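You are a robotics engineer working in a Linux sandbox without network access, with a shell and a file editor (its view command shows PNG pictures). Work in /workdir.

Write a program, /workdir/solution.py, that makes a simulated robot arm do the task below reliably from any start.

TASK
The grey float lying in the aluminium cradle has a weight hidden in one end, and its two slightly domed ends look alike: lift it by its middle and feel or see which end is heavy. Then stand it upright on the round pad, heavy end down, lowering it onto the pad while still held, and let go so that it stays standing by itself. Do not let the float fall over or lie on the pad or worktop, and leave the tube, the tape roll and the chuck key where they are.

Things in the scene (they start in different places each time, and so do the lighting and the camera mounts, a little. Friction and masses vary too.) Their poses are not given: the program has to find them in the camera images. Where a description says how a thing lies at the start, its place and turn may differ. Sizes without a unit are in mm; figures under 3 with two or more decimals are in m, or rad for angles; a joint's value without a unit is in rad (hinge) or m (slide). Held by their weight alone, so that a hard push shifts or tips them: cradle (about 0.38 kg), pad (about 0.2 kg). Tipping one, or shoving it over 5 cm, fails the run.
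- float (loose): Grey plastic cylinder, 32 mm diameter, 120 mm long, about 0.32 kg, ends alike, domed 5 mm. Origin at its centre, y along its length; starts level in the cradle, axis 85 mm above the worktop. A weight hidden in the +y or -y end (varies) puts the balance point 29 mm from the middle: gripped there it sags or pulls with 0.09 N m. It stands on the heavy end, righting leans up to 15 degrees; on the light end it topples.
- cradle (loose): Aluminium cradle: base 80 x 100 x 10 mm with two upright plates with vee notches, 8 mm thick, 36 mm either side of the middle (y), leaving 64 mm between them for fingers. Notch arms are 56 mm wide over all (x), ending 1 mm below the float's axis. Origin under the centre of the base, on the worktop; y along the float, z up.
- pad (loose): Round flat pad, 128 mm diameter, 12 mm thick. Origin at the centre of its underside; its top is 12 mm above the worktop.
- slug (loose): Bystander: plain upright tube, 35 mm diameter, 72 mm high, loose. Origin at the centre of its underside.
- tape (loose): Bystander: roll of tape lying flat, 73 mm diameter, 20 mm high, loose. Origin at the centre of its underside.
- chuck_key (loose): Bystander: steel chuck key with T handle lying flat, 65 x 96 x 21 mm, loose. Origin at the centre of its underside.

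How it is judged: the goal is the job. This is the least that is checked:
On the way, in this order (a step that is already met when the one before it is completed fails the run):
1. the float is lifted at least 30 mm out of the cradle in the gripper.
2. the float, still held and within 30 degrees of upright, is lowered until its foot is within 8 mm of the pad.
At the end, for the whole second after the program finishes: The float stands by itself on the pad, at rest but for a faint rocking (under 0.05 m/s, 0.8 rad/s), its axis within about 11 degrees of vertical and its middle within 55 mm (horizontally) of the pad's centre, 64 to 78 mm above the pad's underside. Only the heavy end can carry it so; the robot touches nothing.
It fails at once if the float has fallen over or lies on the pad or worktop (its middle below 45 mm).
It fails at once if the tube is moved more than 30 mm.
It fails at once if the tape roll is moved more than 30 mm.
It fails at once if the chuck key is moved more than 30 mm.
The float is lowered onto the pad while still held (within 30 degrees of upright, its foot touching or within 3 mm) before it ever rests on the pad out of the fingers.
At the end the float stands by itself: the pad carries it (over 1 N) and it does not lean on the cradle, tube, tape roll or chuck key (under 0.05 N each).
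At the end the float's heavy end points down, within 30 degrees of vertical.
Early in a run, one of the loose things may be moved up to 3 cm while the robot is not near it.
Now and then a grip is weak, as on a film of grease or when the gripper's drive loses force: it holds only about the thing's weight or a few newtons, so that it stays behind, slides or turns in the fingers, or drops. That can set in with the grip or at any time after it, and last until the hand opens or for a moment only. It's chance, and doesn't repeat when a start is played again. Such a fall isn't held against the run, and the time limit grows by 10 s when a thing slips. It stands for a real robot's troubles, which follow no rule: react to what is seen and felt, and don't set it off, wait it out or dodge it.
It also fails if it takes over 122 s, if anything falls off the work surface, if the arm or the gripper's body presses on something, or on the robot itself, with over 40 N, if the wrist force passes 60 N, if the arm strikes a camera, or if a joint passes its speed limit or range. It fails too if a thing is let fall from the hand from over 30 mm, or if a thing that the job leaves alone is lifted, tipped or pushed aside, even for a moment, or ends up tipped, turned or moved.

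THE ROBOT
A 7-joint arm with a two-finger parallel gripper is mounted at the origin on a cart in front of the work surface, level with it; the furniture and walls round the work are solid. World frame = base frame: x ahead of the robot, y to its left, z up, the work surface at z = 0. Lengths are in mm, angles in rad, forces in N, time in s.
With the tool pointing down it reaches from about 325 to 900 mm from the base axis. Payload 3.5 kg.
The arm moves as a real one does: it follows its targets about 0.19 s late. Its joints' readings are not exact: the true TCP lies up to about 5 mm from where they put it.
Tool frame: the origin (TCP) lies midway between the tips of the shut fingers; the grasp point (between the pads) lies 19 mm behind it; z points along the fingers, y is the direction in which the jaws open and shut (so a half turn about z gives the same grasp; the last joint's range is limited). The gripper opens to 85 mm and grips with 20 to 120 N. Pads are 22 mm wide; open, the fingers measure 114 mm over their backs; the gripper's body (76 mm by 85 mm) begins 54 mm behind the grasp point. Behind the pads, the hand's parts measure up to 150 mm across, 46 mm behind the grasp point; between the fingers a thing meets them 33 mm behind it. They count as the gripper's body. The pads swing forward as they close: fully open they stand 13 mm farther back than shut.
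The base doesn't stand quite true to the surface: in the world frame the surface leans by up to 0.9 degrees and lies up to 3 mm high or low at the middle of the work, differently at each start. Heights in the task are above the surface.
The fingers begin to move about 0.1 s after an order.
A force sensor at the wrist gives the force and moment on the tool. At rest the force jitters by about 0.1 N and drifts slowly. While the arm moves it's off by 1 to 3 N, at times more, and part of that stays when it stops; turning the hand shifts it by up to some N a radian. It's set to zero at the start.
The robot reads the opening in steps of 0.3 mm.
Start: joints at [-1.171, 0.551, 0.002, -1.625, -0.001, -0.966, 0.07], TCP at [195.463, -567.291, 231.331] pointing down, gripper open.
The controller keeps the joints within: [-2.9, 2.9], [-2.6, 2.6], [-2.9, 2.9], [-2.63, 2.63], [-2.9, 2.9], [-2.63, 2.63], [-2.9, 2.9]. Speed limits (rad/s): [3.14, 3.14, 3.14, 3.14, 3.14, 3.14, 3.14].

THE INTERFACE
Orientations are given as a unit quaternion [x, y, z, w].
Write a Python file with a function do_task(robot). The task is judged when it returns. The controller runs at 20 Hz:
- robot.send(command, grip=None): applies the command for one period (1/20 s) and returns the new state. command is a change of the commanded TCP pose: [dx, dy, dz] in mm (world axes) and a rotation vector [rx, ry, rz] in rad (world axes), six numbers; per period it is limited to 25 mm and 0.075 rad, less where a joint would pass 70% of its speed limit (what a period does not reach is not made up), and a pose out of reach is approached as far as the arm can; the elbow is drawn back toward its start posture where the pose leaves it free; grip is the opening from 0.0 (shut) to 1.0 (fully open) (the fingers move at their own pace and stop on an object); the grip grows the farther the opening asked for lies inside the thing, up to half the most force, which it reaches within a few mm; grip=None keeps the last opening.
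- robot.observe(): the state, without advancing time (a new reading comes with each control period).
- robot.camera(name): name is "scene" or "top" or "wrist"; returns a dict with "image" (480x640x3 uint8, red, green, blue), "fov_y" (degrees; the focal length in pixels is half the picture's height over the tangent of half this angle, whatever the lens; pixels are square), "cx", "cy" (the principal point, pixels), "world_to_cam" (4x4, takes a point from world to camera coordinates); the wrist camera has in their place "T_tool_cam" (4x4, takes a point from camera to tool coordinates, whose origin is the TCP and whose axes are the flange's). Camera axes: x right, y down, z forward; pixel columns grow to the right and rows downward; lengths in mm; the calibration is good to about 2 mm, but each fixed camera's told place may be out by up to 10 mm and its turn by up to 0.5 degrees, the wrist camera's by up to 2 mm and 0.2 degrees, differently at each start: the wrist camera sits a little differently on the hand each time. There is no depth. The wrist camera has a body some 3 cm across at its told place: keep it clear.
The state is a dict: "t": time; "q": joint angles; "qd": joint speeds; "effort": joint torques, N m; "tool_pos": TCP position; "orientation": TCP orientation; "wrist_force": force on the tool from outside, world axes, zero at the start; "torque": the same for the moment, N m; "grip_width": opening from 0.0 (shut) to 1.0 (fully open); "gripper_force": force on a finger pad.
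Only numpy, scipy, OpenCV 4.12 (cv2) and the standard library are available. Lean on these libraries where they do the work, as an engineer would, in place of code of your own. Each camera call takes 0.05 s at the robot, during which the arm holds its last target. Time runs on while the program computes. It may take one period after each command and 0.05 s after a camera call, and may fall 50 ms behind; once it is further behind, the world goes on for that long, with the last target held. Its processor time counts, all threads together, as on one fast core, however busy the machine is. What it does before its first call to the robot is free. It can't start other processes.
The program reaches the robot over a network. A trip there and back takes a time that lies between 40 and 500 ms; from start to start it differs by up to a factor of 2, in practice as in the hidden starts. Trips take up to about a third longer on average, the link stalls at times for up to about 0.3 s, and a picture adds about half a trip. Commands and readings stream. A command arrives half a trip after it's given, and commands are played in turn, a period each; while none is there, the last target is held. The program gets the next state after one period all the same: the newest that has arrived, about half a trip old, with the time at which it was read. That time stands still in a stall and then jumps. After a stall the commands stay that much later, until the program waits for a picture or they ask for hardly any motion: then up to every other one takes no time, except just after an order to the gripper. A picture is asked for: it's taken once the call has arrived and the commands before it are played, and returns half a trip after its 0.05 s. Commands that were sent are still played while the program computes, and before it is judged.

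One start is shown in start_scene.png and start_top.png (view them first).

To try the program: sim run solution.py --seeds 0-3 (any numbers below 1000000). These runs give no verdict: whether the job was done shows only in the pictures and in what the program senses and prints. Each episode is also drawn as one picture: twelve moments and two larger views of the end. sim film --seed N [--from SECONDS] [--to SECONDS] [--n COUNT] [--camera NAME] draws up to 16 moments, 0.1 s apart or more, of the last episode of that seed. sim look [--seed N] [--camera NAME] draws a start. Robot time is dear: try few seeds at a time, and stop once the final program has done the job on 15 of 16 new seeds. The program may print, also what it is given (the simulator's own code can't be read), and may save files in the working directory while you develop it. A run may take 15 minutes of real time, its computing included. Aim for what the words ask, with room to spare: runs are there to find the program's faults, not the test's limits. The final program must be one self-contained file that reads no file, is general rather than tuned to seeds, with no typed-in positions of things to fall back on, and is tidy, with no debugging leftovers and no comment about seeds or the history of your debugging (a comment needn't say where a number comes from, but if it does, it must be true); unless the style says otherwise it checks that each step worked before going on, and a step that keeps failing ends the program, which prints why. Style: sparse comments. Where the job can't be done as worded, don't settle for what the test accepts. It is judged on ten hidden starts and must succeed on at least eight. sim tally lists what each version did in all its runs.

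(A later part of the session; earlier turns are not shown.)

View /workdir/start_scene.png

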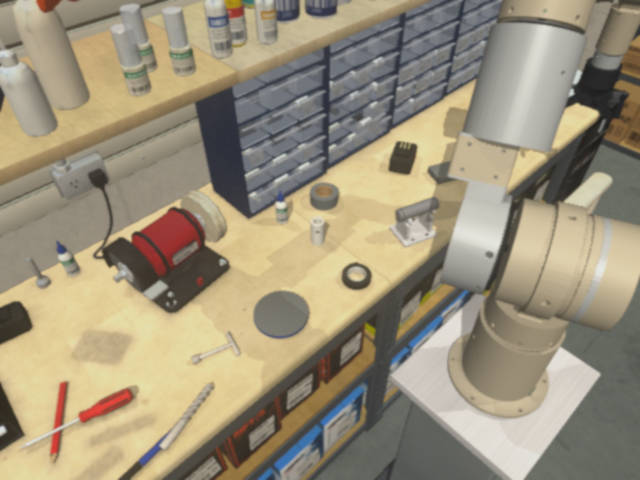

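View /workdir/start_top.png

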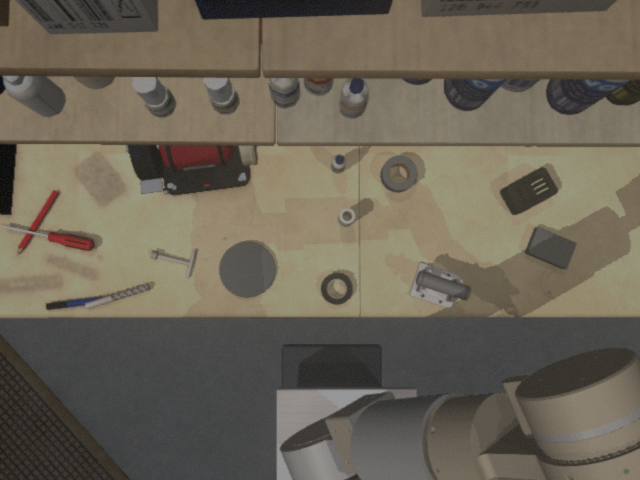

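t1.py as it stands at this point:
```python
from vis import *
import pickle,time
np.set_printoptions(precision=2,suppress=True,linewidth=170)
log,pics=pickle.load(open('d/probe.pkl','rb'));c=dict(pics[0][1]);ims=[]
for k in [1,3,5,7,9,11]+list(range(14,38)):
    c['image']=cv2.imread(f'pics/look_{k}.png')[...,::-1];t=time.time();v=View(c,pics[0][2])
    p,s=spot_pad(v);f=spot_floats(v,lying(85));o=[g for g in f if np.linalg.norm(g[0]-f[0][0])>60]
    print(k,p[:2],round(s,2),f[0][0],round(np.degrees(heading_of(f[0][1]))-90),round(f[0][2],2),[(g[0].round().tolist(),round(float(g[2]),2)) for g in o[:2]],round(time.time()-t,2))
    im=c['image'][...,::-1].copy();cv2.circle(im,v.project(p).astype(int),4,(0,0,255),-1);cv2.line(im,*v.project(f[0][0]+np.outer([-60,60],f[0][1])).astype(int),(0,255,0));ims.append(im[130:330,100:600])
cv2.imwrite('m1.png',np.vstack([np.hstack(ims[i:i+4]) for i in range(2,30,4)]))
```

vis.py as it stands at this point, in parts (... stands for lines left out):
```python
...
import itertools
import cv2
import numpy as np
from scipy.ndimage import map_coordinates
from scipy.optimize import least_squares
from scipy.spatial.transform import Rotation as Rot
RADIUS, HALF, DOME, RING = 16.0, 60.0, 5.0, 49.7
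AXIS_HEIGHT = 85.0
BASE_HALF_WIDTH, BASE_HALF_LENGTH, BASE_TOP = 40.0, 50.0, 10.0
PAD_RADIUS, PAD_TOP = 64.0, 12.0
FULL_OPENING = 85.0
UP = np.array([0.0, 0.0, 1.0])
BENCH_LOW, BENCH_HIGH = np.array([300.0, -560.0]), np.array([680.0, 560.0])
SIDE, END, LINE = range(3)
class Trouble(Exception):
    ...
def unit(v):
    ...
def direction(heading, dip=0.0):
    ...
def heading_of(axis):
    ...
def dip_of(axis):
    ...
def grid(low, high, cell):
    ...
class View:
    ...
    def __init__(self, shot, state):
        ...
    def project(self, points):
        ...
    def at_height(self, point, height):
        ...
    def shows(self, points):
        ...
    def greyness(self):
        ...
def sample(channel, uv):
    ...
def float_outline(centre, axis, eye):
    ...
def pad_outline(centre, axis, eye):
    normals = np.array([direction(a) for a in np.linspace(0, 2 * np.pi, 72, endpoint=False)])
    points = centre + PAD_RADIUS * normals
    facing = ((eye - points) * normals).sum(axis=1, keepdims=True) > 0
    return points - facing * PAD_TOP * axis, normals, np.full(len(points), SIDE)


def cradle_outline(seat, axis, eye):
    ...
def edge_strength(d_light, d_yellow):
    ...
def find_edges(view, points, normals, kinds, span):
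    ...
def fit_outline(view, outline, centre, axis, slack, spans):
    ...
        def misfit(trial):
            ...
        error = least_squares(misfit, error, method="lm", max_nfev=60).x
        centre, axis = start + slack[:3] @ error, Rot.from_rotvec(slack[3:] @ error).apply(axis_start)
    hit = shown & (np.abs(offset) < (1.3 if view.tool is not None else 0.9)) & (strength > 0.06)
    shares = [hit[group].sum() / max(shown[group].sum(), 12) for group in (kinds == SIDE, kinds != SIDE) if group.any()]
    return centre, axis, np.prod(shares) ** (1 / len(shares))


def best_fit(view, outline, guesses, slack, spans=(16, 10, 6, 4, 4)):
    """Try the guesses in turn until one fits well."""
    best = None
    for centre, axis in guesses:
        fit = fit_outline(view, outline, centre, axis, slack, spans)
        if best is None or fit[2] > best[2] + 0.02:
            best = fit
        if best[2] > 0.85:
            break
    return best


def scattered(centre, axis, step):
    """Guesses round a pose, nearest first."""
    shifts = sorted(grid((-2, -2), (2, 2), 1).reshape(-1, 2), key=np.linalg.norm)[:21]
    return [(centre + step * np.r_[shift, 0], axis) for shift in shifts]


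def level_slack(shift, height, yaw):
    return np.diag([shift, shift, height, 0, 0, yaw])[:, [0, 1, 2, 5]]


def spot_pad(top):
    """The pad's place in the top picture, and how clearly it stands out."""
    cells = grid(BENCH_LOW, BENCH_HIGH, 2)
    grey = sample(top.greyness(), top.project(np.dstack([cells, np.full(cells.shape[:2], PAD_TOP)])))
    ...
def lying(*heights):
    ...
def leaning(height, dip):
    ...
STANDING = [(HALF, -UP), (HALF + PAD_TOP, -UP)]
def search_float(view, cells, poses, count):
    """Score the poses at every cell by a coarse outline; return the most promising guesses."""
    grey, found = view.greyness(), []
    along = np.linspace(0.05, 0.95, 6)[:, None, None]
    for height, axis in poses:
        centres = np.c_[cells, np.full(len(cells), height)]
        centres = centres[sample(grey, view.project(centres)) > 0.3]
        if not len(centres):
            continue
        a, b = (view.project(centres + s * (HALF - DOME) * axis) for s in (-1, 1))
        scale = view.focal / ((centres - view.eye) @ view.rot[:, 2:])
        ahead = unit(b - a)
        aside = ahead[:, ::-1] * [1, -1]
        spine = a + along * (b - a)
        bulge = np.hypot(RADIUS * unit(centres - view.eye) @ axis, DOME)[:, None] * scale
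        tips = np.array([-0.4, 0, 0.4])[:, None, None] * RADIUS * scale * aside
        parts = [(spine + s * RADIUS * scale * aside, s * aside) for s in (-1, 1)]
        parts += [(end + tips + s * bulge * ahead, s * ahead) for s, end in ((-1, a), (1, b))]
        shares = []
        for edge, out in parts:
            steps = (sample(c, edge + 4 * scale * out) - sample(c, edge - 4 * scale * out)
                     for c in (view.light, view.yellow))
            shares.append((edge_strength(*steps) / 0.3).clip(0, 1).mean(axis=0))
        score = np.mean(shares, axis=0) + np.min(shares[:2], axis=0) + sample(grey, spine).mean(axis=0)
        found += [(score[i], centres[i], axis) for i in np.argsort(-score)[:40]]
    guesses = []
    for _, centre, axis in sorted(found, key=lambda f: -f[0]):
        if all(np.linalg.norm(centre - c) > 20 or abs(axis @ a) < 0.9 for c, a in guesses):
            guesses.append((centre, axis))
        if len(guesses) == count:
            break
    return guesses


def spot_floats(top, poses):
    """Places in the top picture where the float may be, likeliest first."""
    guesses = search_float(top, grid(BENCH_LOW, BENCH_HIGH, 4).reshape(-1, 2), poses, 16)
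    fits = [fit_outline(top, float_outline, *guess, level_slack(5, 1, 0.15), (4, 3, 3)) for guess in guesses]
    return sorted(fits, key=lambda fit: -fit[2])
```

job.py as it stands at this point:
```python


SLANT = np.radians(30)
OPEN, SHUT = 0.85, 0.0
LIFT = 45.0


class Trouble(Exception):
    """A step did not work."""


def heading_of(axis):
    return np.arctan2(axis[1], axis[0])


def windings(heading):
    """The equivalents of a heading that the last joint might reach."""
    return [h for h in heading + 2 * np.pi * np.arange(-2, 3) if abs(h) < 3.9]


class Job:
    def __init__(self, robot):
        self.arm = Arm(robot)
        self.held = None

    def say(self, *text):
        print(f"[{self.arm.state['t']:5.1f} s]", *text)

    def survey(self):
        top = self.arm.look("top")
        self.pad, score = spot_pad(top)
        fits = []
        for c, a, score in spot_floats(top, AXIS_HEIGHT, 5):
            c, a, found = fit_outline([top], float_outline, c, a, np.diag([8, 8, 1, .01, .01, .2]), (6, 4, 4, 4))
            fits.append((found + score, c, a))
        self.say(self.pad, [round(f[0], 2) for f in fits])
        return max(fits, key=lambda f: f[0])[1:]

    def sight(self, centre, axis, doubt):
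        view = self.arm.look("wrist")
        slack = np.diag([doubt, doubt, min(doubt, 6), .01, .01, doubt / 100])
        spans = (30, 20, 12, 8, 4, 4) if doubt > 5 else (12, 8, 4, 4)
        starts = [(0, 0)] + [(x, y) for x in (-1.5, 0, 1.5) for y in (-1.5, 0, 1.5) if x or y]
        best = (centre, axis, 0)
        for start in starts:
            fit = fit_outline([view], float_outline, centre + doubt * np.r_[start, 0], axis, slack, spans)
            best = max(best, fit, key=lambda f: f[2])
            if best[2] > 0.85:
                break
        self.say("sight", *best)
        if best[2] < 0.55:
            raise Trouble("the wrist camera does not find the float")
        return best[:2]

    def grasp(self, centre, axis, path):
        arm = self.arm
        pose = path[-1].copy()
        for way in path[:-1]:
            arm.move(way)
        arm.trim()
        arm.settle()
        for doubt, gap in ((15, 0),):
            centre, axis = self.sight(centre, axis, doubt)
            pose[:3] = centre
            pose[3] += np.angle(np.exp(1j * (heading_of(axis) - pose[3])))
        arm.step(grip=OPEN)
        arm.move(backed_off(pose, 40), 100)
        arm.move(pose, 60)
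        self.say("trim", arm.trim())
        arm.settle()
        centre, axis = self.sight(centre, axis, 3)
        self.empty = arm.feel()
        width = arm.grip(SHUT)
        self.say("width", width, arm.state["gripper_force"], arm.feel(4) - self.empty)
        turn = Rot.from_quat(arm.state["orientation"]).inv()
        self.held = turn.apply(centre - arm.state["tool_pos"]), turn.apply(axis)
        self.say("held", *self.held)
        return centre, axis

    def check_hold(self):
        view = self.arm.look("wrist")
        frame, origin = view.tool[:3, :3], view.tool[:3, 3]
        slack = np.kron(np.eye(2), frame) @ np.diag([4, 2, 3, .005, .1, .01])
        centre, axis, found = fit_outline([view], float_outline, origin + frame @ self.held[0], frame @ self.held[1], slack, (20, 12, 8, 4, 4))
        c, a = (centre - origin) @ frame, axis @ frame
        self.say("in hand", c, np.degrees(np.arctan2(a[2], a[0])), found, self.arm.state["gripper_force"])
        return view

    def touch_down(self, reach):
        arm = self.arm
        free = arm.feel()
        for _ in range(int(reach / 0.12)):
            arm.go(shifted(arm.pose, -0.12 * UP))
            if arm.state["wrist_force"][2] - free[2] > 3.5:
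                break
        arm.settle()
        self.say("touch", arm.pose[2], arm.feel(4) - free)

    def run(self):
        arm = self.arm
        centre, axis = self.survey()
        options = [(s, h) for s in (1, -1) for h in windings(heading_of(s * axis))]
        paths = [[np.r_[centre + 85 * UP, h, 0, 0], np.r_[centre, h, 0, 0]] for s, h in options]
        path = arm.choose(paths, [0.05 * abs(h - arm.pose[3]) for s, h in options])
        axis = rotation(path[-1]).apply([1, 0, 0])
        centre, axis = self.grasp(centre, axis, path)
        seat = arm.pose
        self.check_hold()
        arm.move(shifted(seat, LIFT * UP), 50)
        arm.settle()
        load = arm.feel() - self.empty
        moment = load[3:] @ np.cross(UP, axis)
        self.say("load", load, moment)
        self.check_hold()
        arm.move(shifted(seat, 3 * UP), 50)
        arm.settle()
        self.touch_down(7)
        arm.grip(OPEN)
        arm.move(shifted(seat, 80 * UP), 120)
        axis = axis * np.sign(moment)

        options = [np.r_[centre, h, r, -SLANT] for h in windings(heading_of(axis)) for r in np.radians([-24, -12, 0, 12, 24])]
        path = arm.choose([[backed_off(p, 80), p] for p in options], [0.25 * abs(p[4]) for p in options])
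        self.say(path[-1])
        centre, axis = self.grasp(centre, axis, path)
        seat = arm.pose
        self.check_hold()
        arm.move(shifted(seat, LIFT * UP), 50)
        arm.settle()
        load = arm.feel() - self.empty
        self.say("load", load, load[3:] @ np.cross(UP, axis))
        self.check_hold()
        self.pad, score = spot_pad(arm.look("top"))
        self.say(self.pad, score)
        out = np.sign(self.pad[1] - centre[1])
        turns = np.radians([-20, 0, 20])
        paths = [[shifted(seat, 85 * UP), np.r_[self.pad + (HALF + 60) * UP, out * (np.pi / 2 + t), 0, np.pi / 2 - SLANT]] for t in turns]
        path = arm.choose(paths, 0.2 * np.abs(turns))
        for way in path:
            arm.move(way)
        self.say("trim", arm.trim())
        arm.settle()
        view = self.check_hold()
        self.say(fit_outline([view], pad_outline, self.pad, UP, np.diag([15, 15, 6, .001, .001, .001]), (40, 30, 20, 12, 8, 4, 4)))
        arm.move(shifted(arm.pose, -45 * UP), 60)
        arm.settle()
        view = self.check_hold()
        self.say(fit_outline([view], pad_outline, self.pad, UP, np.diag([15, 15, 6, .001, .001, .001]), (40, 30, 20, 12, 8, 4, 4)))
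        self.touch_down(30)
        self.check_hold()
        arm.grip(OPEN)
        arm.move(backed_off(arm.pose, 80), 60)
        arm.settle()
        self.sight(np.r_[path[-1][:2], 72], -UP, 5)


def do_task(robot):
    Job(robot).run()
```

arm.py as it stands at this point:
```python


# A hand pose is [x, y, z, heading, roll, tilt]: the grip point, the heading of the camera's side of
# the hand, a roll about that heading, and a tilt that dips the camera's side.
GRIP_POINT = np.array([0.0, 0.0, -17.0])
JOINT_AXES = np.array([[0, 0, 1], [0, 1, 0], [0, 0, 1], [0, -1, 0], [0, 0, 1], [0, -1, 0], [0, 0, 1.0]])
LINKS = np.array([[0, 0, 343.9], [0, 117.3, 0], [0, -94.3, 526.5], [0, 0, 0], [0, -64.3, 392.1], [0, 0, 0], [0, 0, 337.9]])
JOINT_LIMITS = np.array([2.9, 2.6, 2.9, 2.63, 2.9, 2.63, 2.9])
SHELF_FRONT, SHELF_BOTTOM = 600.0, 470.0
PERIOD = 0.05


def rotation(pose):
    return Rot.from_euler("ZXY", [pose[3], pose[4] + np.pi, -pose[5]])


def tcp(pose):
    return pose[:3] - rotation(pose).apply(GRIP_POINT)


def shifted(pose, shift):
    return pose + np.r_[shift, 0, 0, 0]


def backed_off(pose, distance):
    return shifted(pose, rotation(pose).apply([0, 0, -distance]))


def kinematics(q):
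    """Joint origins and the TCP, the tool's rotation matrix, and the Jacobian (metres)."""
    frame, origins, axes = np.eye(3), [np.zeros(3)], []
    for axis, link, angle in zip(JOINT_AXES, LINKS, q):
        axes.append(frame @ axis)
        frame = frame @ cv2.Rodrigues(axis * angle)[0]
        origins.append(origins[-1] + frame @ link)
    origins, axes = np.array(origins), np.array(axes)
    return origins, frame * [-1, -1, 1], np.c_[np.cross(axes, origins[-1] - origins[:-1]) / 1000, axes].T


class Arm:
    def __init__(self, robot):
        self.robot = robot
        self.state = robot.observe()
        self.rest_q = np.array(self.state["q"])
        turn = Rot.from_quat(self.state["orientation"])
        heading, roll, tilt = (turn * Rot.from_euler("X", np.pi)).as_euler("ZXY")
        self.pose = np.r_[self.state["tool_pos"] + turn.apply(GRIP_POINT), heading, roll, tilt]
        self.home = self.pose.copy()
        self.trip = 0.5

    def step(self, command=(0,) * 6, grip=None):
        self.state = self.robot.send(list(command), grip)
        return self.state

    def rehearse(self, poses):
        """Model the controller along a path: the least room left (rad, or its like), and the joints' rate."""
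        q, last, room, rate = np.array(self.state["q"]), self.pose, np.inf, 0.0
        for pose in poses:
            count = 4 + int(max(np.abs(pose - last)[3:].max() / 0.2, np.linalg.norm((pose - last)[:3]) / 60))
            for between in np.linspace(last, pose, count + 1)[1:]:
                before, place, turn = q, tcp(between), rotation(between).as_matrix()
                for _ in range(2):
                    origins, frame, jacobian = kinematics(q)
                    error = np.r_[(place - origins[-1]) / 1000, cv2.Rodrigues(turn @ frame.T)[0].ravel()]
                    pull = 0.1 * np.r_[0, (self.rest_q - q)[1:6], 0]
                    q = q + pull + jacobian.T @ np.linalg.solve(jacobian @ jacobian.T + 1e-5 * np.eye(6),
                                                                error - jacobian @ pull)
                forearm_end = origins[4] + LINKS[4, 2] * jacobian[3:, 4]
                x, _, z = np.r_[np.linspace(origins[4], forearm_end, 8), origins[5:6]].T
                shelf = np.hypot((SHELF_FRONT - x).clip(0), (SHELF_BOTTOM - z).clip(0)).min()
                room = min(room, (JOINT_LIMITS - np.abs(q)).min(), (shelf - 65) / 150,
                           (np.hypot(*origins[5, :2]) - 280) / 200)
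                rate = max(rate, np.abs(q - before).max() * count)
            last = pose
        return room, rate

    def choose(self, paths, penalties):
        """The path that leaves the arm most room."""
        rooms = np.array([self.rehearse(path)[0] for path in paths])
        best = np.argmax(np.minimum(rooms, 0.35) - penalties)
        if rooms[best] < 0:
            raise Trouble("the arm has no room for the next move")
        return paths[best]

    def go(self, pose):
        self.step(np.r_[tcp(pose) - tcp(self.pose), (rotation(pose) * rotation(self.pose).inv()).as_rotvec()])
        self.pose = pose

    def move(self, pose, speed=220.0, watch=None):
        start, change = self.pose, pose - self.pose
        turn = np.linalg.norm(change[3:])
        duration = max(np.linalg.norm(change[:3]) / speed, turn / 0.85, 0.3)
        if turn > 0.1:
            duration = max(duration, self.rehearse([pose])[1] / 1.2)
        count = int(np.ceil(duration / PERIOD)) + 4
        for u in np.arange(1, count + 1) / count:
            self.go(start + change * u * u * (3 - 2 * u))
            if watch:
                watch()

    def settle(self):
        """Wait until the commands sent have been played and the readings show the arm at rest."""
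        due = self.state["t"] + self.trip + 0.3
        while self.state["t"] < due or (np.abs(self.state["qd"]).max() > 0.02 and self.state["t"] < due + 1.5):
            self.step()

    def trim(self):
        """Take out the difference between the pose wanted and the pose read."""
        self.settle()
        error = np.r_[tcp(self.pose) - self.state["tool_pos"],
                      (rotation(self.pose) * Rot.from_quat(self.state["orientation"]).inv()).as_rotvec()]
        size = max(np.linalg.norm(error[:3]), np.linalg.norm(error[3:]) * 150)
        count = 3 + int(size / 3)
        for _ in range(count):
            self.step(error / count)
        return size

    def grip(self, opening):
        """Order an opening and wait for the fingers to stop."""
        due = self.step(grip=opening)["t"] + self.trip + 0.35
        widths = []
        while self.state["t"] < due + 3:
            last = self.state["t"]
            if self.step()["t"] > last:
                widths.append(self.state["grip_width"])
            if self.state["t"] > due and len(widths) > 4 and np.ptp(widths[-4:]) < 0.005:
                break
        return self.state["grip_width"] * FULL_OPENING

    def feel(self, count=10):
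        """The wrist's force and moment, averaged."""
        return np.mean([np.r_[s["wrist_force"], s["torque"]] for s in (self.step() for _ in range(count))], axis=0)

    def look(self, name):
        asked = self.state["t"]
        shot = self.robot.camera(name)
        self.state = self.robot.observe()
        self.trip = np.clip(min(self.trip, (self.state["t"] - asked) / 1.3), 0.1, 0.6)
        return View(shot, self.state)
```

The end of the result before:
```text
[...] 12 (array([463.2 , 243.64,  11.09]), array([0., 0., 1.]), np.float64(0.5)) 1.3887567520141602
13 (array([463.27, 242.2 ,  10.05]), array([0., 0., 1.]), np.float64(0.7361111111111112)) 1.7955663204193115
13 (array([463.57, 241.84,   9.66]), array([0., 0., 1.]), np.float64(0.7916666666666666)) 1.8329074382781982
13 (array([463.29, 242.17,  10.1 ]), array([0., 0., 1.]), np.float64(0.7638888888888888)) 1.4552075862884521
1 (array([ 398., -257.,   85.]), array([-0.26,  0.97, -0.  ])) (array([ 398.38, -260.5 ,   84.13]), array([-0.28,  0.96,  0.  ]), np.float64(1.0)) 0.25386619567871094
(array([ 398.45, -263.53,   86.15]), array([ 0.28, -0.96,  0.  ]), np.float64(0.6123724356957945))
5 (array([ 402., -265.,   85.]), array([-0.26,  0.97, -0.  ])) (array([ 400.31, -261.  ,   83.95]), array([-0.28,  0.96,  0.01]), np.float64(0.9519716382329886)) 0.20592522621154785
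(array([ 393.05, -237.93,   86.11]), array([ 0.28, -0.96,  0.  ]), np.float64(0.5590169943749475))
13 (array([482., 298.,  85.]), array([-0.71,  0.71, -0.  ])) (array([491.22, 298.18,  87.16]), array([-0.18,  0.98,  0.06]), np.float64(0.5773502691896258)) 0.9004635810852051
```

```bash
cd /workdir; cat > ov.py <<'E'
from vis import *
def ov(img,v,outline,c,a,k=2):
    im=cv2.resize(img[...,::-1],None,fx=k,fy=k,interpolation=cv2.INTER_CUBIC);P,N,K=outline(c,a,v.eye);uv,out,off,st=find_edges(v,P,N,K,4)
    for p,o,s,sh in zip(uv,off,st,v.shows(P)): cv2.circle(im,((p+.5)*k).astype(int),2,(255,0,0) if not sh else (0,255,0) if abs(o)<1.3 and s>.06 else (0,0,255),-1)
    return im
E
cat > t6.py <<'E'
from ov import *
import pickle
log,pics=pickle.load(open('d/318224.pkl','rb'));V=[View(c,s) for n,c,s in pics]
a=ov(pics[11][1]['image'],V[11],pad_outline,np.array([463.2,243.3,10.4]),UP)[:600,200:1100]
b=ov(pics[1][1]['image'],V[1],cradle_outline,np.array([398.45,-263.5,86.15]),direction(-1.284))[100:700,200:1100]
cv2.imwrite('m1.png',np.hstack([a,b]))
E
python3 t6.py
```

View /workdir/m1.png

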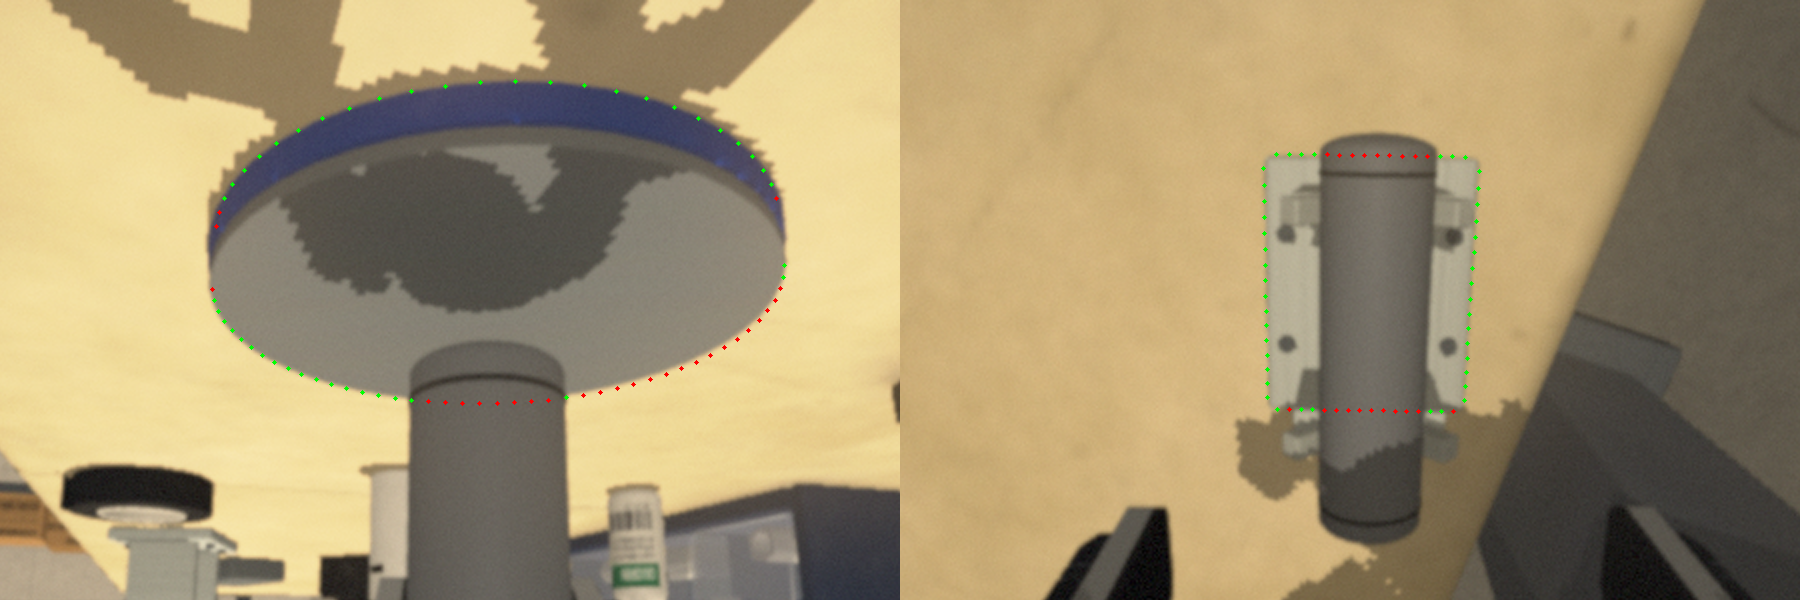

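```bash
cd /workdir; python3 - <<'E'
s=open('vis.py').read()
s=s.replace('''    normals = np.array([direction(a) for a in np.linspace(0, 2 * np.pi, 72, endpoint=False)])
''','''    normals = unit(np.cross(axis, [direction(a) for a in np.linspace(0, 2 * np.pi, 72, endpoint=False)]))
''')
s=s.replace("def best_fit(view, outline, guesses, slack, spans=(16, 10, 6, 4, 4)):","def best_fit(view, outline, guesses, slack, spans=(16, 10, 6, 4, 4), enough=0.85):").replace("if best[2] > 0.85:","if best[2] > enough:")
s=s.replace("    best = None\n","    best = None, None, -1.0\n").replace("if best is None or fit","if fit")
s=s.replace('''def level_slack(shift, height, yaw):
    return np.diag([shift, shift, height, 0, 0, yaw])[:, [0, 1, 2, 5]]
''','''def world_slack(shift, height, lean, yaw):
    return np.diag([shift, shift, height, lean, lean, yaw])
''')
s=s.replace('''    guesses = []
    for _, centre, axis in sorted(found, key=lambda f: -f[0]):
        if all(np.linalg.norm(centre - c) > 20 or abs(axis @ a) < 0.9 for c, a in guesses):
            guesses.append((centre, axis))
''','''    guesses = []
    for score, centre, axis in sorted(found, key=lambda f: -f[0]):
        if all(np.linalg.norm(centre - c) > 20 or abs(axis @ a) < 0.9 for c, a, _ in guesses):
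            guesses.append((centre, axis, score))
''').replace("return the most promising guesses","return the best guesses with their scores").replace("    for centre, axis in guesses:\n        fit","    for centre, axis, *_ in guesses:\n        fit")
a=s.index("    guesses = search_float(top")
s=s[:a]+'''    places = []
    for centre, axis, score in search_float(top, grid(BENCH_LOW, BENCH_HIGH, 4).reshape(-1, 2), poses, 16):
        centre, axis, found = fit_outline(top, float_outline, centre, axis, world_slack(5, 1, 0.01, 0.15), (4, 3, 3))
        places.append((centre, axis, score + found))
    return sorted(places, key=lambda place: -place[2])
'''
open('vis.py','w').write(s)

s=open('arm.py').read()
s=s.replace("\n\n# A hand pose","\n\n# ---- Moving ----\n\n# A hand pose")
s=s.replace("[0, -94.3, 526.5], [0, 0, 0], [0, -64.3","[0, -94.3, 526.5], [0, 0, 0],\n                  [0, -64.3")
s=s.replace("def kinematics",'''def between(start, end, share):
    """A pose on the way from start to end, which bends away from the base where that is too near."""
    pose = start + (end - start) * share
    nearest = min(360.0, np.hypot(*start[:2]), np.hypot(*end[:2]))
    pose[:2] *= max(1.0, nearest / np.hypot(*pose[:2]))
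    return pose


def kinematics''')
a=s.index("    def rehearse");b=s.index("    def choose")
s=s[:a]+'''    def rehearse(self, poses):
        """Model the controller along a path: the least room left (rad, or its like), and the joints' rate."""
        q, last, room, rate = np.array(self.state["q"]), self.pose, np.inf, 0.0
        for goal in poses:
            count = 4 + int(max(np.abs(goal - last)[3:].max() / 0.2, np.linalg.norm((goal - last)[:3]) / 60))
            for share in np.arange(1, count + 1) / count:
                pose, before = between(last, goal, share), q
                place, turn = tcp(pose), rotation(pose).as_matrix()
                for _ in range(2):
                    origins, frame, jacobian = kinematics(q)
                    error = np.r_[(place - origins[-1]) / 1000, cv2.Rodrigues(turn @ frame.T)[0].ravel()]
                    pull = 0.12 * np.r_[0, (self.rest_q - q)[1:6], 0]
                    damped = jacobian @ jacobian.T + 1e-5 * np.eye(6)
                    q = q + pull + jacobian.T @ np.linalg.solve(damped, error - jacobian @ pull)
                elbow = origins[3] + np.outer([0, LINKS[2, 1]], jacobian[3:, 3]) + [40, 0, 0]
                forearm = np.linspace(origins[4], origins[4] + LINKS[4, 2] * jacobian[3:, 4], 8)
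                x, _, z = np.vstack([elbow, forearm, origins[5]]).T
                shelf = np.hypot((SHELF_FRONT - x).clip(0), (SHELF_BOTTOM - z).clip(0)).min()
                room = min(room, (JOINT_LIMITS - np.abs(q)).min(), (shelf - 60) / 120,
                           (np.hypot(*origins[5, :2]) - 270) / 200)
                rate = max(rate, np.abs(q - before).max() * count)
            last = goal
        return room, rate

'''+s[b:]
s=s.replace('''        """The path that leaves the arm most room."""
        rooms = np.array([self.rehearse(path)[0] for path in paths])
        best = np.argmax(np.minimum(rooms, 0.35) - penalties)
        if rooms[best] < 0:
            raise Trouble("the arm has no room for the next move")
        return paths[best]
''','''        """The path that leaves the arm most room, its penalty taken off."""
        rooms = np.array([self.rehearse(path + path[-1:])[0] for path in paths])
        if rooms.max() < 0:
            raise Trouble("the arm has no room for the next move")
        best = np.argmax(np.where(rooms < 0, -np.inf, np.minimum(rooms, 0.35) - penalties))
        print("rooms", rooms, best)  #DBG
        return paths[best]
''')
s=s.replace("self.go(start + change * u * u * (3 - 2 * u))","self.go(between(start, pose, u * u * (3 - 2 * u)))")
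s=s.replace('''        due = self.state["t"] + self.trip + 0.3
        while self.state["t"] < due or (np.abs(self.state["qd"]).max() > 0.02 and self.state["t"] < due + 1.5):
            self.step()
''','''        due = self.state["t"] + self.trip + 0.25
        while self.step()["t"] < due + 1.5:
            twist = kinematics(self.state["q"])[2] @ self.state["qd"]
            if self.state["t"] > due and np.linalg.norm(twist * [1000, 1000, 1000, 150, 150, 150]) < 5:
                break
''')
a=s.index("        self.settle()\n        error");b=s.index("    def grip")
s=s[:a]+'''        error = np.r_[tcp(self.pose) - self.state["tool_pos"],
                      (rotation(self.pose) * Rot.from_quat(self.state["orientation"]).inv()).as_rotvec()]
        count = 2 + int(max(np.linalg.norm(error[:3]) / 3, np.linalg.norm(error[3:]) / 0.02))
        for _ in range(count):
            self.step(error / count)

'''+s[b:]
s=s.replace('between the pose wanted and the pose read."""','between the pose wanted and the pose read at rest."""')
s=s.replace('''        return self.state["grip_width"] * FULL_OPENING

''','''
    def width(self):
        return self.state["grip_width"] * FULL_OPENING

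''')
s=s.replace("def feel(self, count=10)","def feel(self, count=8)")
s+='''
    def touch_down(self, reach):
        """Creep down until the wrist feels support; tell whether it did."""
        free, lag = self.feel(5)[2], self.state["tool_pos"][2] - tcp(self.pose)[2]
        steps = int(reach / CREEP)
        for i in range(steps + int((self.trip + 0.3) / PERIOD)):
            self.go(shifted(self.pose, -CREEP * UP * (i < steps)))
            if self.state["wrist_force"][2] - free > TOUCH_FORCE:
                overshoot = self.state["tool_pos"][2] - tcp(self.pose)[2] - lag
                self.go(shifted(self.pose, np.clip(overshoot - 0.2, 0, 2.5) * UP))
                return True
        return False
'''
s=s.replace("PERIOD = 0.05\n","PERIOD = 0.05\nCREEP, TOUCH_FORCE = 0.12, 1.5\n")
open('arm.py','w').write(s)
E
cat > job.py <<'E'


# ---- The job ----

SLANT = np.radians(30)
HOVER, TRIAL_LIFT, CARRY_HEIGHT = 85.0, 12.0, 165.0
OPEN, NARROW, SHUT = 0.85, 0.62, 0.0
SENSOR = np.array([0.0, 0.0, -200.0])
SEEN = 0.6
ATTEMPTS = 6


def windings(heading):
    """The equivalents of a heading that the last joint might reach."""
    return [h for h in heading + 2 * np.pi * np.arange(-2, 3) if abs(h) < 3.9]


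def aligned(heading, axis):
    """The heading of an axis, nearest to the one given."""
    return heading + np.angle(np.exp(1j * (heading_of(axis) - heading)))


def is_level(axis):
    return abs(dip_of(axis)) < np.radians(7)


def is_upright(axis):
    return abs(dip_of(axis)) > np.radians(75)


class Job:
    def __init__(self, robot):
        self.arm = Arm(robot)
        self.pad = None
        self.top_error = np.zeros(3)
        self.seat = None  # centre and axis of a float lying in the cradle
        self.heavy = None  # direction of the heavy end, while the float is known to lie as it was weighed
        self.held = None  # the float's centre in the tool frame, and its angle from the tool's x toward z

    def say(self, text):
        print(f"[{self.arm.state['t']:5.1f} s] {text}")

    # Finding things

    def find_pad(self, top):
        pad, clarity = spot_pad(top)
        if clarity > (0.5 if self.pad is None else 0.85):
            self.pad = pad
        if self.pad is None:
            raise Trouble("the pad is not in sight")

    def look_down(self, centre, axis):
        """Hover over a place with the jaws across the axis, and take a wrist picture."""
        arm = self.arm
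        headings = [h for sign in (1, -1) for h in windings(heading_of(sign * axis))]
        height = max(centre[2] + HOVER, 150)
        paths = [[np.r_[centre[:2], height, h, 0, 0]] for h in headings]
        arm.move(arm.choose(paths, [0.05 * abs(h - arm.pose[3]) for h in headings])[0])
        arm.settle()
        view = arm.look("wrist")
        arm.trim()
        return view

    def float_near(self, view, centre, reach):
        cells = centre[:2] + grid((-reach, -reach), (reach, reach), 4).reshape(-1, 2)
        for poses in (lying(AXIS_HEIGHT), lying(RADIUS, RADIUS + PAD_TOP) + leaning(55, 50) + leaning(75, 20) + STANDING):
            centre, axis, found = best_fit(view, float_outline, search_float(view, cells, poses, 8),
                                           world_slack(5, 8, 0.15, 0.15))
            print("near", centre, axis, found)  #DBG
            if found > 0.72:
                return centre, axis
        return None

    def find_float(self):
        """Find the float; the hand ends above it."""
        arm = self.arm
        if self.seat is None:
            top = arm.look("top")
            self.find_pad(top)
            for centre, axis, _ in spot_floats(top, lying(AXIS_HEIGHT))[:3]:
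                pose = self.float_near(self.look_down(centre, axis), centre, 56)
                if pose:
                    self.seat, self.top_error = pose, pose[0] - centre
                    return pose
            arm.move(arm.home)
            raise Trouble("the float is not in sight")

        view = self.look_down(*self.seat)
        pose = self.float_near(view, self.seat[0], 120)
        if pose and is_level(pose[1]) and abs(pose[0][2] - self.seat[0][2]) < 6:
            if np.linalg.norm(pose[0] - self.seat[0]) > 25:
                self.heavy = None
            self.seat = pose
            return pose
        self.heavy = None
        *cradle, found = best_fit(view, cradle_outline, scattered(*self.seat, 12), world_slack(8, 1, 0.005, 0.15))
        print("cradle", cradle, found)  #DBG
        if found > SEEN:
            self.seat = cradle
        return pose or self.search_bench()

    def search_bench(self):
        arm = self.arm
        arm.move(arm.home)
        arm.settle()
        top = arm.look("top")
        self.find_pad(top)
        tried = []
        for centre, axis, score in spot_floats(top, lying(RADIUS + PAD_TOP / 2) + STANDING):
            print("candidate", centre, axis, score)  #DBG
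            if len(tried) < 3 and all(np.linalg.norm(centre - place) > 50 for place in tried):
                tried.append(centre)
                centre = centre + self.top_error
                try:
                    pose = self.float_near(self.look_down(centre, axis if is_level(axis) else centre), centre, 56)
                except Trouble:
                    continue
                if pose:
                    return pose
        raise Trouble("the float is not in sight, or out of reach")

    def sight(self, centre, axis):
        """Measure again a float that is not held."""
        self.arm.settle()
        lean = 0.01 if is_level(axis) else 0.05
        centre, axis, found = best_fit(self.arm.look("wrist"), float_outline, scattered(centre, axis, 8)[:9],
                                       world_slack(4, 4, lean, 0.05))
        print("sight", centre, axis, found)  #DBG
        if found < SEEN:
            raise Trouble("the float is not where it was expected")
        return centre, axis

    def check_hold(self):
        """See how the float sits in the fingers; return the picture and whether it has slipped."""
        self.arm.settle()
        view = self.arm.look("wrist")
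        self.watch_grip()
        frame, origin = view.tool[:3, :3], view.tool[:3, 3]
        centre, angle = self.held
        guesses = []
        for turn, slide in sorted(grid((-3, -4), (3, 4), 1).reshape(-1, 2), key=np.linalg.norm)[:45]:
            axis = direction(0, -angle - 0.22 * turn)
            guesses.append((origin + frame @ (centre + 9 * slide * axis), frame @ axis))
        slack = np.kron(np.eye(2), frame) @ np.diag([4, 2, 3, 0.002, 0.1, 0.01])
        place, axis, found = best_fit(view, float_outline, guesses, slack, enough=0.78)
        place, seen_angle = (place - origin) @ frame * [1, 0, 1], -dip_of(axis @ frame)
        print("hold", place, np.degrees(seen_angle), found, self.arm.state["gripper_force"], self.arm.width())  #DBG
        slipped = found > SEEN and (np.linalg.norm(place - centre) > 4 or abs(seen_angle - angle) > np.radians(3.5))
        if slipped:
            self.say(f"the float has slid {np.linalg.norm(place - centre):.0f} mm and turned "
                     f"{np.degrees(seen_angle - angle):.0f} degrees in the fingers")
            self.held = place, seen_angle
        return view, slipped

    # Handling

    def watch_grip(self):
        if self.arm.width() < 1.4 * RADIUS:
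            self.held = None
            raise Trouble("the float has slipped out of the fingers")

    def hand_for(self, centre, heading, dip, roll=0.0):
        """The hand pose that puts the held float at centre, its end on the camera's side dipping as given."""
        pose = np.r_[centre, heading, roll, dip - self.held[1]]
        return shifted(pose, rotation(pose).apply(GRIP_POINT - self.held[0]))

    def grasp(self, centre, axis, pose):
        """Close on the float's middle, axis toward the camera's side; return its pose and the unloaded wrench."""
        arm = self.arm
        low = centre[2] < 45
        lift = (9.0 if low else 1.0) * UP * is_level(axis)

        def aimed():
            return np.r_[centre + lift, pose[3] if is_upright(axis) else aligned(pose[3], axis), pose[4:]]

        def watch_force():
            if np.linalg.norm(arm.state["wrist_force"] - free) > 9:
                raise Trouble("the hand met something on its way to the float")

        arm.step(grip=NARROW if low else OPEN)
        arm.move(backed_off(aimed(), 45))
        centre, axis = self.sight(centre, axis)
        arm.trim()
        free = arm.feel(3)[:3]
        arm.move(aimed(), 45, watch_force)
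        centre, axis = self.sight(centre, axis)
        watch_force()
        unloaded = arm.feel()
        arm.grip(SHUT)
        if not 1.6 * RADIUS < arm.width() < 2.3 * RADIUS:
            raise Trouble(f"the fingers closed to {arm.width():.0f} mm, not on the float")
        to_tool = Rot.from_quat(arm.state["orientation"]).inv()
        self.held = to_tool.apply(centre - arm.state["tool_pos"]) * [1, 0, 1], -dip_of(to_tool.apply(axis))
        print("held", self.held)  #DBG
        return centre, axis, unloaded

    def set_down(self, pose, gap):
        self.arm.move(shifted(pose, gap * UP), 50, self.watch_grip)
        self.arm.settle()
        return self.arm.touch_down(2 * gap + 1)

    def trial_lift(self, centre, axis, unloaded):
        """Lift the float a little; return how far along its axis the balance point lies from the middle."""
        arm = self.arm
        rest = arm.pose
        arm.move(shifted(rest, TRIAL_LIFT * UP), 40, self.watch_grip)
        _, slipped = self.check_hold()
        load = arm.feel() - unloaded
        weight = -load[2]
        lever = rotation(arm.pose).apply(self.held[0] - SENSOR)
        moment = 1000 * load[3:] - np.cross(lever, -weight * UP)
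        print("load", load, moment)  #DBG
        if slipped or weight < 1.8 or arm.state["gripper_force"] < 30:
            self.set_down(self.hand_for(centre, rest[3], dip_of(axis), rest[4]), 2)
            raise Trouble("the grip does not hold the float firmly")
        return moment @ np.cross(UP, axis) / weight / max(1 - axis[2] ** 2, 0.1)

    def let_go(self, distance):
        self.arm.grip(OPEN if self.arm.pose[2] > 45 else NARROW)
        self.held = None
        self.arm.move(backed_off(self.arm.pose, distance), 90)

    def weigh(self, centre, axis):
        """Feel which end is heavy, and leave the float in the cradle."""
        arm = self.arm
        cradled = np.linalg.norm(centre - self.seat[0]) < 5
        headings = [h for sign in (1, -1) for h in windings(heading_of(sign * axis))]
        paths = [[np.r_[centre[:2], arm.pose[2], h, 0, 0], np.r_[centre, h, 0, 0]] for h in headings]
        above, pose = arm.choose(paths, [0.05 * abs(h - arm.pose[3]) for h in headings])
        if np.linalg.norm((above - arm.pose)[:3]) > 30 or abs(above[3] - arm.pose[3]) > 0.3:
            arm.move(above)
        centre, axis, unloaded = self.grasp(centre, axis * np.sign(axis @ direction(pose[3])), pose)
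        rest = arm.pose
        offset = self.trial_lift(centre, axis, unloaded)
        self.say(f"the balance point lies {offset:+.0f} mm from the middle")
        if cradled:
            self.seat = centre, axis
            self.set_down(rest, 1.5)
        else:
            self.return_to_cradle(np.sign(offset))
        self.let_go(70)
        if abs(offset) < 12:
            raise Trouble("the heavy end could not be told")
        self.heavy = np.sign(offset) * direction(arm.pose[3])

    def return_to_cradle(self, heavy_side):
        arm = self.arm
        centre, axis = self.seat
        raised = np.r_[arm.pose[:2], CARRY_HEIGHT, arm.pose[3:]]
        headings = [h for sign in (1, -1) for h in windings(heading_of(sign * axis))]
        paths = [[raised, self.hand_for(centre + 60 * UP, h, 0)] for h in headings]
        for pose in arm.choose(paths, [0.05 * abs(h - arm.pose[3]) for h in headings]):
            arm.move(pose, watch=self.watch_grip)
        self.check_hold()
        arm.trim()
        # A little toward the light end, which keeps the balance point well between the notches.
        centre = centre - 3 * heavy_side * direction(arm.pose[3])
        self.seat = centre, axis
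        if not self.set_down(self.hand_for(centre, arm.pose[3], 0), 5):
            self.say("the cradle was not felt")

    def pick_up(self, centre, axis):
        """Grip the float at a slant, the camera on the side of the heavy end, to which axis points."""
        arm = self.arm
        if is_upright(axis):
            headings = np.radians(np.arange(-120, 121, 20))
            poses = [np.r_[centre, h, 0, np.pi / 2 - SLANT] for h in headings if np.cos(h) < 0.4]
            behind = [np.linalg.norm((centre + 110 * direction(p[3]) - self.seat[0])[:2]) for p in poses]
            penalties = [max(0, 150 - gap) / 50 + 0.2 * (p[3] * centre[1] < 0) for p, gap in zip(poses, behind)]
        else:
            rolls = np.radians([-12, 0, 12, 24, -24] if is_level(axis) else [0])
            poses = [np.r_[centre, h, roll, dip_of(axis) - SLANT] for h in windings(heading_of(axis)) for roll in rolls]
            penalties = [0.25 * abs(p[4]) for p in poses]
        paths = [[backed_off(p, 75), p] for p in poses]
        if not is_level(axis):
            paths = [[np.r_[path[0][:2], CARRY_HEIGHT, path[0][3:]]] + path for path in paths]
        *way, pose = arm.choose(paths, penalties)
        for step in way:
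            arm.move(step)
        centre, axis, unloaded = self.grasp(centre, axis, pose)
        rest = arm.pose
        offset = self.trial_lift(centre, axis, unloaded)
        print("offset", offset)  #DBG
        if offset < 0 and not is_upright(axis):
            self.set_down(rest, 1.5)
            self.heavy = None
            raise Trouble("the heavy end is not where it was thought to be")

    def stand(self):
        """Carry the held float to the pad, lower it until it touches, and let go."""
        arm = self.arm
        pad = self.pad + self.top_error
        outward = np.sign(pad[1] - self.seat[0][1])
        turns = np.radians([-20, 0, 20])
        raised = np.r_[arm.pose[:2], CARRY_HEIGHT, arm.pose[3:]]
        paths = []
        for turn in turns:
            hover = self.hand_for(pad + (HALF + 35) * UP, outward * (np.pi / 2 + turn), np.pi / 2)
            paths.append([raised, np.r_[hover[:2], CARRY_HEIGHT, hover[3:]], hover])
        for pose in arm.choose(paths, 0.2 * np.abs(turns)):
            arm.move(pose, watch=self.watch_grip)
        heading = arm.pose[3]

        view, _ = self.check_hold()
        arm.trim()
        seen, _, found = best_fit(view, pad_outline, scattered(pad, UP, 16), world_slack(10, 4, 0.012, 0.001),
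                                  (30, 16, 10, 6, 4, 4), 0.7)
        print("pad", pad, seen, found)  #DBG
        pad, gap = (seen, 6) if found > 0.5 else (pad, 12)
        for _ in range(3):
            touched = self.set_down(self.hand_for(pad + HALF * UP, heading, np.pi / 2), gap)
            _, slipped = self.check_hold()
            foot = tcp(arm.pose) + rotation(arm.pose).apply(self.held[0]) - HALF * UP
            lean = abs(arm.pose[5] + self.held[1] - np.pi / 2)
            print("touch", touched, foot, np.degrees(lean))  #DBG
            if touched and lean < np.radians(5):
                break
            if not touched and not slipped:
                pad = np.r_[pad[:2], foot[2] - 3]
            gap = 4
        else:
            raise Trouble("the float could not be brought to rest upright on the pad")
        self.let_go(80)
        centre, axis = self.sight(foot + HALF * UP, -UP)
        if not is_upright(axis) or np.linalg.norm((centre - pad)[:2]) > 45:
            raise Trouble("the float did not stay standing on the pad")
        self.say(f"the float stands {np.linalg.norm((centre - pad)[:2]):.0f} mm from the pad's centre, "
                 f"leaning {90 - np.degrees(dip_of(axis)):.1f} degrees")

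    def attempt(self):
        centre, axis = self.find_float()
        if abs(dip_of(axis)) > np.radians(30):
            axis = -axis * np.sign(axis[2])
        else:
            if self.heavy is None:
                self.weigh(centre, axis)
                self.find_pad(self.arm.look("top"))
            centre, axis = self.seat
            axis = axis * np.sign(axis @ self.heavy)
        self.pick_up(centre, axis)
        self.stand()

    def supported(self):
        """Whether the hand is no higher than it is when the float rests on something."""
        return self.arm.pose[2] < AXIS_HEIGHT + 12

    def run(self):
        arm = self.arm
        for _ in range(ATTEMPTS):
            try:
                return self.attempt()
            except Trouble as trouble:
                self.say(trouble)
            if self.held is not None and not self.supported():
                return self.say("giving up: the float is in the hand and cannot be put down")
            self.let_go(50 if arm.pose[2] < 130 else 0)
            arm.move(np.r_[arm.pose[:2], max(arm.pose[2], CARRY_HEIGHT), arm.pose[3:]])
        self.say(f"giving up after {ATTEMPTS} attempts")


def do_task(robot):
    Job(robot).run()
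E
python3 t1.py | cut -c1-130; cat vis.py arm.py job.py hook.py > dev.py; sim run dev.py --seeds 2-4
```

```text
1 [432. 270.] 1.0 [ 390.82 -245.1    84.99] 17 3.71 [([567.0, -384.0, 85.0], 3.08), ([588.0, -382.0, 85.0], 2.81)] 1.07
3 [ 398. -174.] 1.0 [420.38 208.74  84.68] -19 3.67 [([574.0, -384.0, 85.0], 2.82), ([601.0, 300.0, 85.0], 2.73)] 1.1
5 [370. 182.] 1.0 [ 394.71 -228.89   85.04] -2 3.58 [([601.0, 332.0, 85.0], 2.94), ([617.0, 413.0, 85.0], 2.74)] 1.28
7 [ 386. -208.] 1.0 [399.03 276.3   85.03] -13 3.94 [([574.0, 295.0, 85.0], 2.83), ([573.0, 348.0, 85.0], 2.78)] 1.04
9 [386. 200.] 0.99 [ 384.15 -266.47   84.65] -14 3.69 [([587.0, 336.0, 85.0], 2.86), ([563.0, -374.0, 85.0], 2.84)] 1.02
11 [ 398. -180.] 1.0 [378.24 193.88  84.6 ] -4 3.78 [([616.0, 272.0, 85.0], 2.76), ([639.0, 416.0, 85.0], 2.62)] 1.0
14 [402. 266.] 1.0 [ 387.53 -155.31   85.15] -16 3.73 [([616.0, 369.0, 85.0], 2.82), ([580.0, -368.0, 85.0], 2.8)] 1.03
15 [ 438. -254.] 0.99 [353.7  247.76  84.76] 17 3.51 [([588.0, 325.0, 85.0], 2.87), ([588.0, 292.0, 85.0], 2.86)] 1.09
16 [438. 140.] 0.99 [ 375.23 -169.42   84.78] 12 3.67 [([610.0, 254.0, 85.0], 2.88), ([536.0, -411.0, 85.0], 2.86)] 0.97
17 [ 408. -166.] 0.99 [425.01 182.38  84.77] -24 3.98 [([557.0, -360.0, 85.0], 2.77), ([574.0, -354.0, 85.0], 2.73)] 1.06
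18 [ 334. -176.] 0.72 [394.   173.56  84.81] -35 3.95 [([577.0, 333.0, 85.0], 2.83), ([528.0, -400.0, 85.0], 2.81)] 1.23
19 [378. 254.] 0.99 [ 392.48 -250.63   84.59] -23 3.72 [([615.0, 320.0, 85.0], 2.71), ([622.0, 249.0, 85.0], 2.7)] 1.34
20 [394. 180.] 1.0 [ 382.85 -231.76   85.28] -14 3.66 [([570.0, -413.0, 85.0], 2.62), ([613.0, 277.0, 85.0], 2.6)] 1.08
21 [410. 250.] 1.0 [ 427.78 -171.98   84.92] 28 3.73 [([558.0, -393.0, 85.0], 2.78), ([543.0, -405.0, 85.0], 2.71)] 1.2
22 [ 428. -292.] 0.99 [368.57 255.24  85.15] -22 3.76 [([564.0, -403.0, 85.0], 2.71), ([578.0, -391.0, 85.0], 2.68)] 1.13
23 [442. 250.] 0.99 [ 419.3  -224.25   85.15] -1 3.56 [([603.0, 273.0, 85.0], 2.77), ([597.0, 377.0, 85.0], 2.77)] 1.18
24 [ 380. -220.] 1.0 [455.62 162.04  85.06] -4 3.87 [([617.0, 274.0, 85.0], 2.48), ([625.0, 288.0, 85.0], 2.44)] 1.04
25 [420. 194.] 0.98 [ 392.72 -160.09   85.1 ] -18 3.78 [([599.0, 261.0, 85.0], 2.94), ([595.0, 357.0, 85.0], 2.89)] 1.12
26 [412. 248.] 0.98 [ 380.15 -222.16   84.7 ] -29 3.76 [([553.0, -390.0, 85.0], 2.79), ([564.0, -377.0, 85.0], 2.63)] 1.16
27 [406. 184.] 1.0 [ 395.32 -197.72   84.61] 7 3.53 [([600.0, 413.0, 85.0], 2.9), ([607.0, 439.0, 85.0], 2.73)] 1.18
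28 [ 358. -140.] 0.91 [417.08 192.97  84.66] -24 3.59 [([539.0, -360.0, 85.0], 2.87), ([511.0, -375.0, 85.0], 2.75)] 1.05
29 [386. 224.] 0.99 [ 367.09 -172.95   84.72] -1 3.69 [([582.0, 274.0, 85.0], 2.81), ([585.0, 357.0, 85.0], 2.8)] 1.19
30 [ 428. -152.] 1.0 [451.56 290.8   84.73] -16 3.61 [([616.0, 380.0, 85.0], 2.91), ([634.0, 400.0, 85.0], 2.86)] 1.18
31 [386. 192.] 0.99 [ 387.05 -159.19   85.14] 6 3.37 [([616.0, 262.0, 85.0], 2.98), ([578.0, -405.0, 85.0], 2.84)] 1.22
32 [ 352. -208.] 0.84 [400.11 217.71  84.64] -11 3.57 [([360.0, 500.0, 85.0], 3.33), ([356.0, 515.0, 85.0], 2.98)] 1.05
33 [ 400. -172.] 1.0 [374.7  183.    84.61] 3 3.81 [([604.0, 408.0, 85.0], 2.75), ([591.0, 286.0, 85.0], 2.69)] 1.14
34 [450. 178.] 0.99 [ 393.08 -112.12   84.72] -11 3.53 [([570.0, -356.0, 85.0], 3.15), ([617.0, 344.0, 85.0], 2.82)] 1.01
35 [ 362. -198.] 0.91 [460.   308.47  84.95] -15 3.8 [([553.0, -372.0, 85.0], 3.0), ([582.0, -368.0, 85.0], 2.83)] 1.05
36 [ 338. -242.] 0.75 [375.48 157.59  84.71] -19 3.84 [([584.0, 275.0, 85.0], 2.83), ([583.0, 332.0, 85.0], 2.8)] 1.3
37 [ 450. -142.] 1.0 [404.56 219.57  84.76] 1 3.84 [([565.0, -393.0, 85.0], 2.88), ([554.0, -375.0, 85.0], 2.82)] 1.38
seed 2: ran (53.17 s, 0.78 s of it while the program computed)
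  peaks (forces smoothed over 0.04 s; joint_speed as a share of its limit): {'wrist_N': 19.41, 'joint_speed': 0.53}
  printed:
    rooms [0.316 0.398] 1
    near [437.152 210.08   83.945] [0.359 0.933 0.023] 0.9701425001453319
    rooms [0.558 0.524] 1
    sight [437.114 209.829  83.051] [-0.36  -0.933 -0.012] 1.0
    sight [437.064 209.763  83.045] [-0.359 -0.933 -0.004] 1.0
    held (array([  0.092,  -0.   , -15.765]), np.float64(0.0038351150744052914))
    hold [  0.061  -0.    -15.161] 0.40135651085904034 1.0 59.468234181404114 30.0983606557377
    load [-0.048  0.103 -3.44   0.106 -0.047  0.001] [105.374 -47.082   1.389]
    [ 17.4 s] the balance point lies +34 mm from the middle
    rooms [-0.031  0.141 -0.069 -0.298 -0.181] 1
    sight [436.417 209.36   81.698] [-0.355 -0.935 -0.002] 1.0
    sight [436.412 209.276  81.934] [-0.356 -0.935 -0.002] 1.0
    held (array([ -0.421,   0.   , -16.115]), np.float64(0.5216996163735768))
    hold [ -0.263   0.    -15.888] 30.136166393655746 1.0 59.42162096500397 30.377049180327862
    load [ 0.009  0.057 -3.409  0.394 -0.147  0.008] [104.008 -36.486   7.869]
    offset 32.3212637224248
    rooms [0.176 0.176 0.176] 1
    hold [ -0.337  -0.    -14.871] 29.838564115323997 0.9813067629253163 59.57737863063812 30.377049180327862
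    pad [ 428.409 -170.536   10.71 ] [ 425.61  -169.955    7.743] 0.9803921568627451
    hold [ -0.08    0.    -16.099] 30.830329255799093 0.9501461875826149 60.10275721549988 30.377049180327862
    touch True [ 425.61  -169.955    8.913] 0.0
    sight [ 425.49  -173.958   67.64 ] [-0.001  0.095 -0.995] 0.9229582069908973
    [ 51.5 s] the float stands 4 mm from the pad's centre, leaning 5.5 degrees
    log 318224
seed 3: ran (52.38 s, 1.05 s of it while the program computed)
  peaks (forces smoothed over 0.04 s; joint_speed as a share of its limit): {'wrist_N': 21.79, 'joint_speed': 0.41}
  printed:
    rooms [0.536 0.635] 1
    near [ 408.198 -234.19    77.788] [ 0.031  0.999 -0.01 ] 0.9519716382329886
    rooms [0.521 0.571] 1
    sight [ 407.763 -234.298   78.51 ] [-0.03  -1.     0.007] 0.9440586233651662
    sight [ 407.647 -234.303   79.322] [-0.03  -1.     0.003] 0.9342616483545746
    held (array([ -0.097,  -0.   , -16.604]), np.float64(-0.0026574579419049713))
    hold [  0.018  -0.    -16.646] 0.279058135613266 0.982607368881035 59.46885108947754 30.0983606557377
    load [ 0.048  0.008 -3.377  0.103 -0.001 -0.005] [103.585  -0.814  -4.92 ]
    [ 15.1 s] the balance point lies +31 mm from the middle
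    rooms [0.567 0.498 0.36  0.016 0.219] 1
    sight [ 408.279 -234.697   79.042] [-0.037 -0.999 -0.002] 0.8770580193070292
    sight [ 407.601 -234.909   79.167] [-0.035 -0.999 -0.002] 0.9393364366277243
    held (array([ -0.563,   0.   , -15.94 ]), np.float64(0.5287679719856229))
    hold [ -0.695  -0.    -16.15 ] 30.95072576919974 1.0 59.46219563484192 30.0983606557377
    load [ 0.109  0.198 -3.224  0.419 -0.021  0.005] [122.515  -9.555   4.91 ]
    offset 38.077508646282276
    rooms [-0.091  0.018  0.171] 2
    hold [ -0.974  -0.    -13.441] 30.973527983357176 0.9354143466934853 59.55796658992767 30.0983606557377
    pad [402.834 177.078   4.539] [406.647 176.554   6.16 ] 0.8181818181818182
    hold [ -1.109  -0.    -13.559] 29.698014569239852 0.8443713418650368 59.989986419677734 30.0983606557377
    touch True [406.647 176.554   7.625] 0.0
    sight [405.961 177.442  65.789] [ 0.009 -0.035 -0.999] 0.8256591082056584
    [ 50.5 s] the float stands 1 mm from the pad's centre, leaning 2.1 degrees
    log 318224
seed 4: ran (51.83 s, 0.84 s of it while the program computed)
  peaks (forces smoothed over 0.04 s; joint_speed as a share of its limit): {'wrist_N': 15.94, 'joint_speed': 0.52}
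  printed:
    rooms [0.311 0.392] 1
    near [447.997 264.592  83.124] [ 0.252  0.968 -0.014] 1.0
    rooms [0.642 0.526] 1
    sight [447.937 264.564  83.03 ] [-0.25  -0.968  0.017] 1.0
    sight [447.894 264.478  83.519] [-0.25  -0.968  0.014] 1.0
    held (array([  0.098,  -0.   , -16.264]), np.float64(-0.014178838016918955))
    hold [  0.133  -0.    -16.161] -0.42630783983028137 0.9682458365518543 59.46441292762756 30.377049180327862
    load [-0.197 -0.169 -3.509  0.094 -0.008  0.005] [93.693 -7.511  5.492]
    [ 17.2 s] the balance point lies +26 mm from the middle
    rooms [ 0.017  0.16  -0.042 -0.269 -0.173] 1
    sight [447.507 263.237  83.037] [-0.251 -0.968  0.011] 0.9805806756909202
    sight [447.352 263.242  83.116] [-0.25  -0.968  0.01 ] 1.0
    held (array([ -0.607,   0.   , -16.059]), np.float64(0.5281903504055435))
    hold [ -0.201  -0.    -16.333] 30.96684685839821 1.0 59.412880539894104 30.377049180327862
    load [-0.169 -0.092 -3.561  0.407 -0.092 -0.008] [84.205 -8.509 -8.446]
    offset 23.494831068412218
    rooms [0.151 0.186 0.186] 1
    hold [ -0.309  -0.    -14.772] 31.05573254799974 1.0 59.58386421203613 30.377049180327862
    pad [ 446.818 -228.293   10.152] [ 448.828 -230.483   12.487] 1.0
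    hold [ -0.332  -0.    -15.076] 30.87803537316558 0.8606629658238704 60.17737627029419 30.377049180327862
    touch True [ 448.828 -230.483   13.763] 0.0
    sight [ 449.123 -232.954   72.561] [ 0.     0.036 -0.999] 0.8819171036881969
    [ 50.2 s] the float stands 2 mm from the pad's centre, leaning 2.1 degrees
    log 318224
seed 2 drawn, picture: /workdir/pics/film_5_2.png
seed 3 drawn, picture: /workdir/pics/film_5_3.png
seed 4 drawn, picture: /workdir/pics/film_5_4.png
3 run
```

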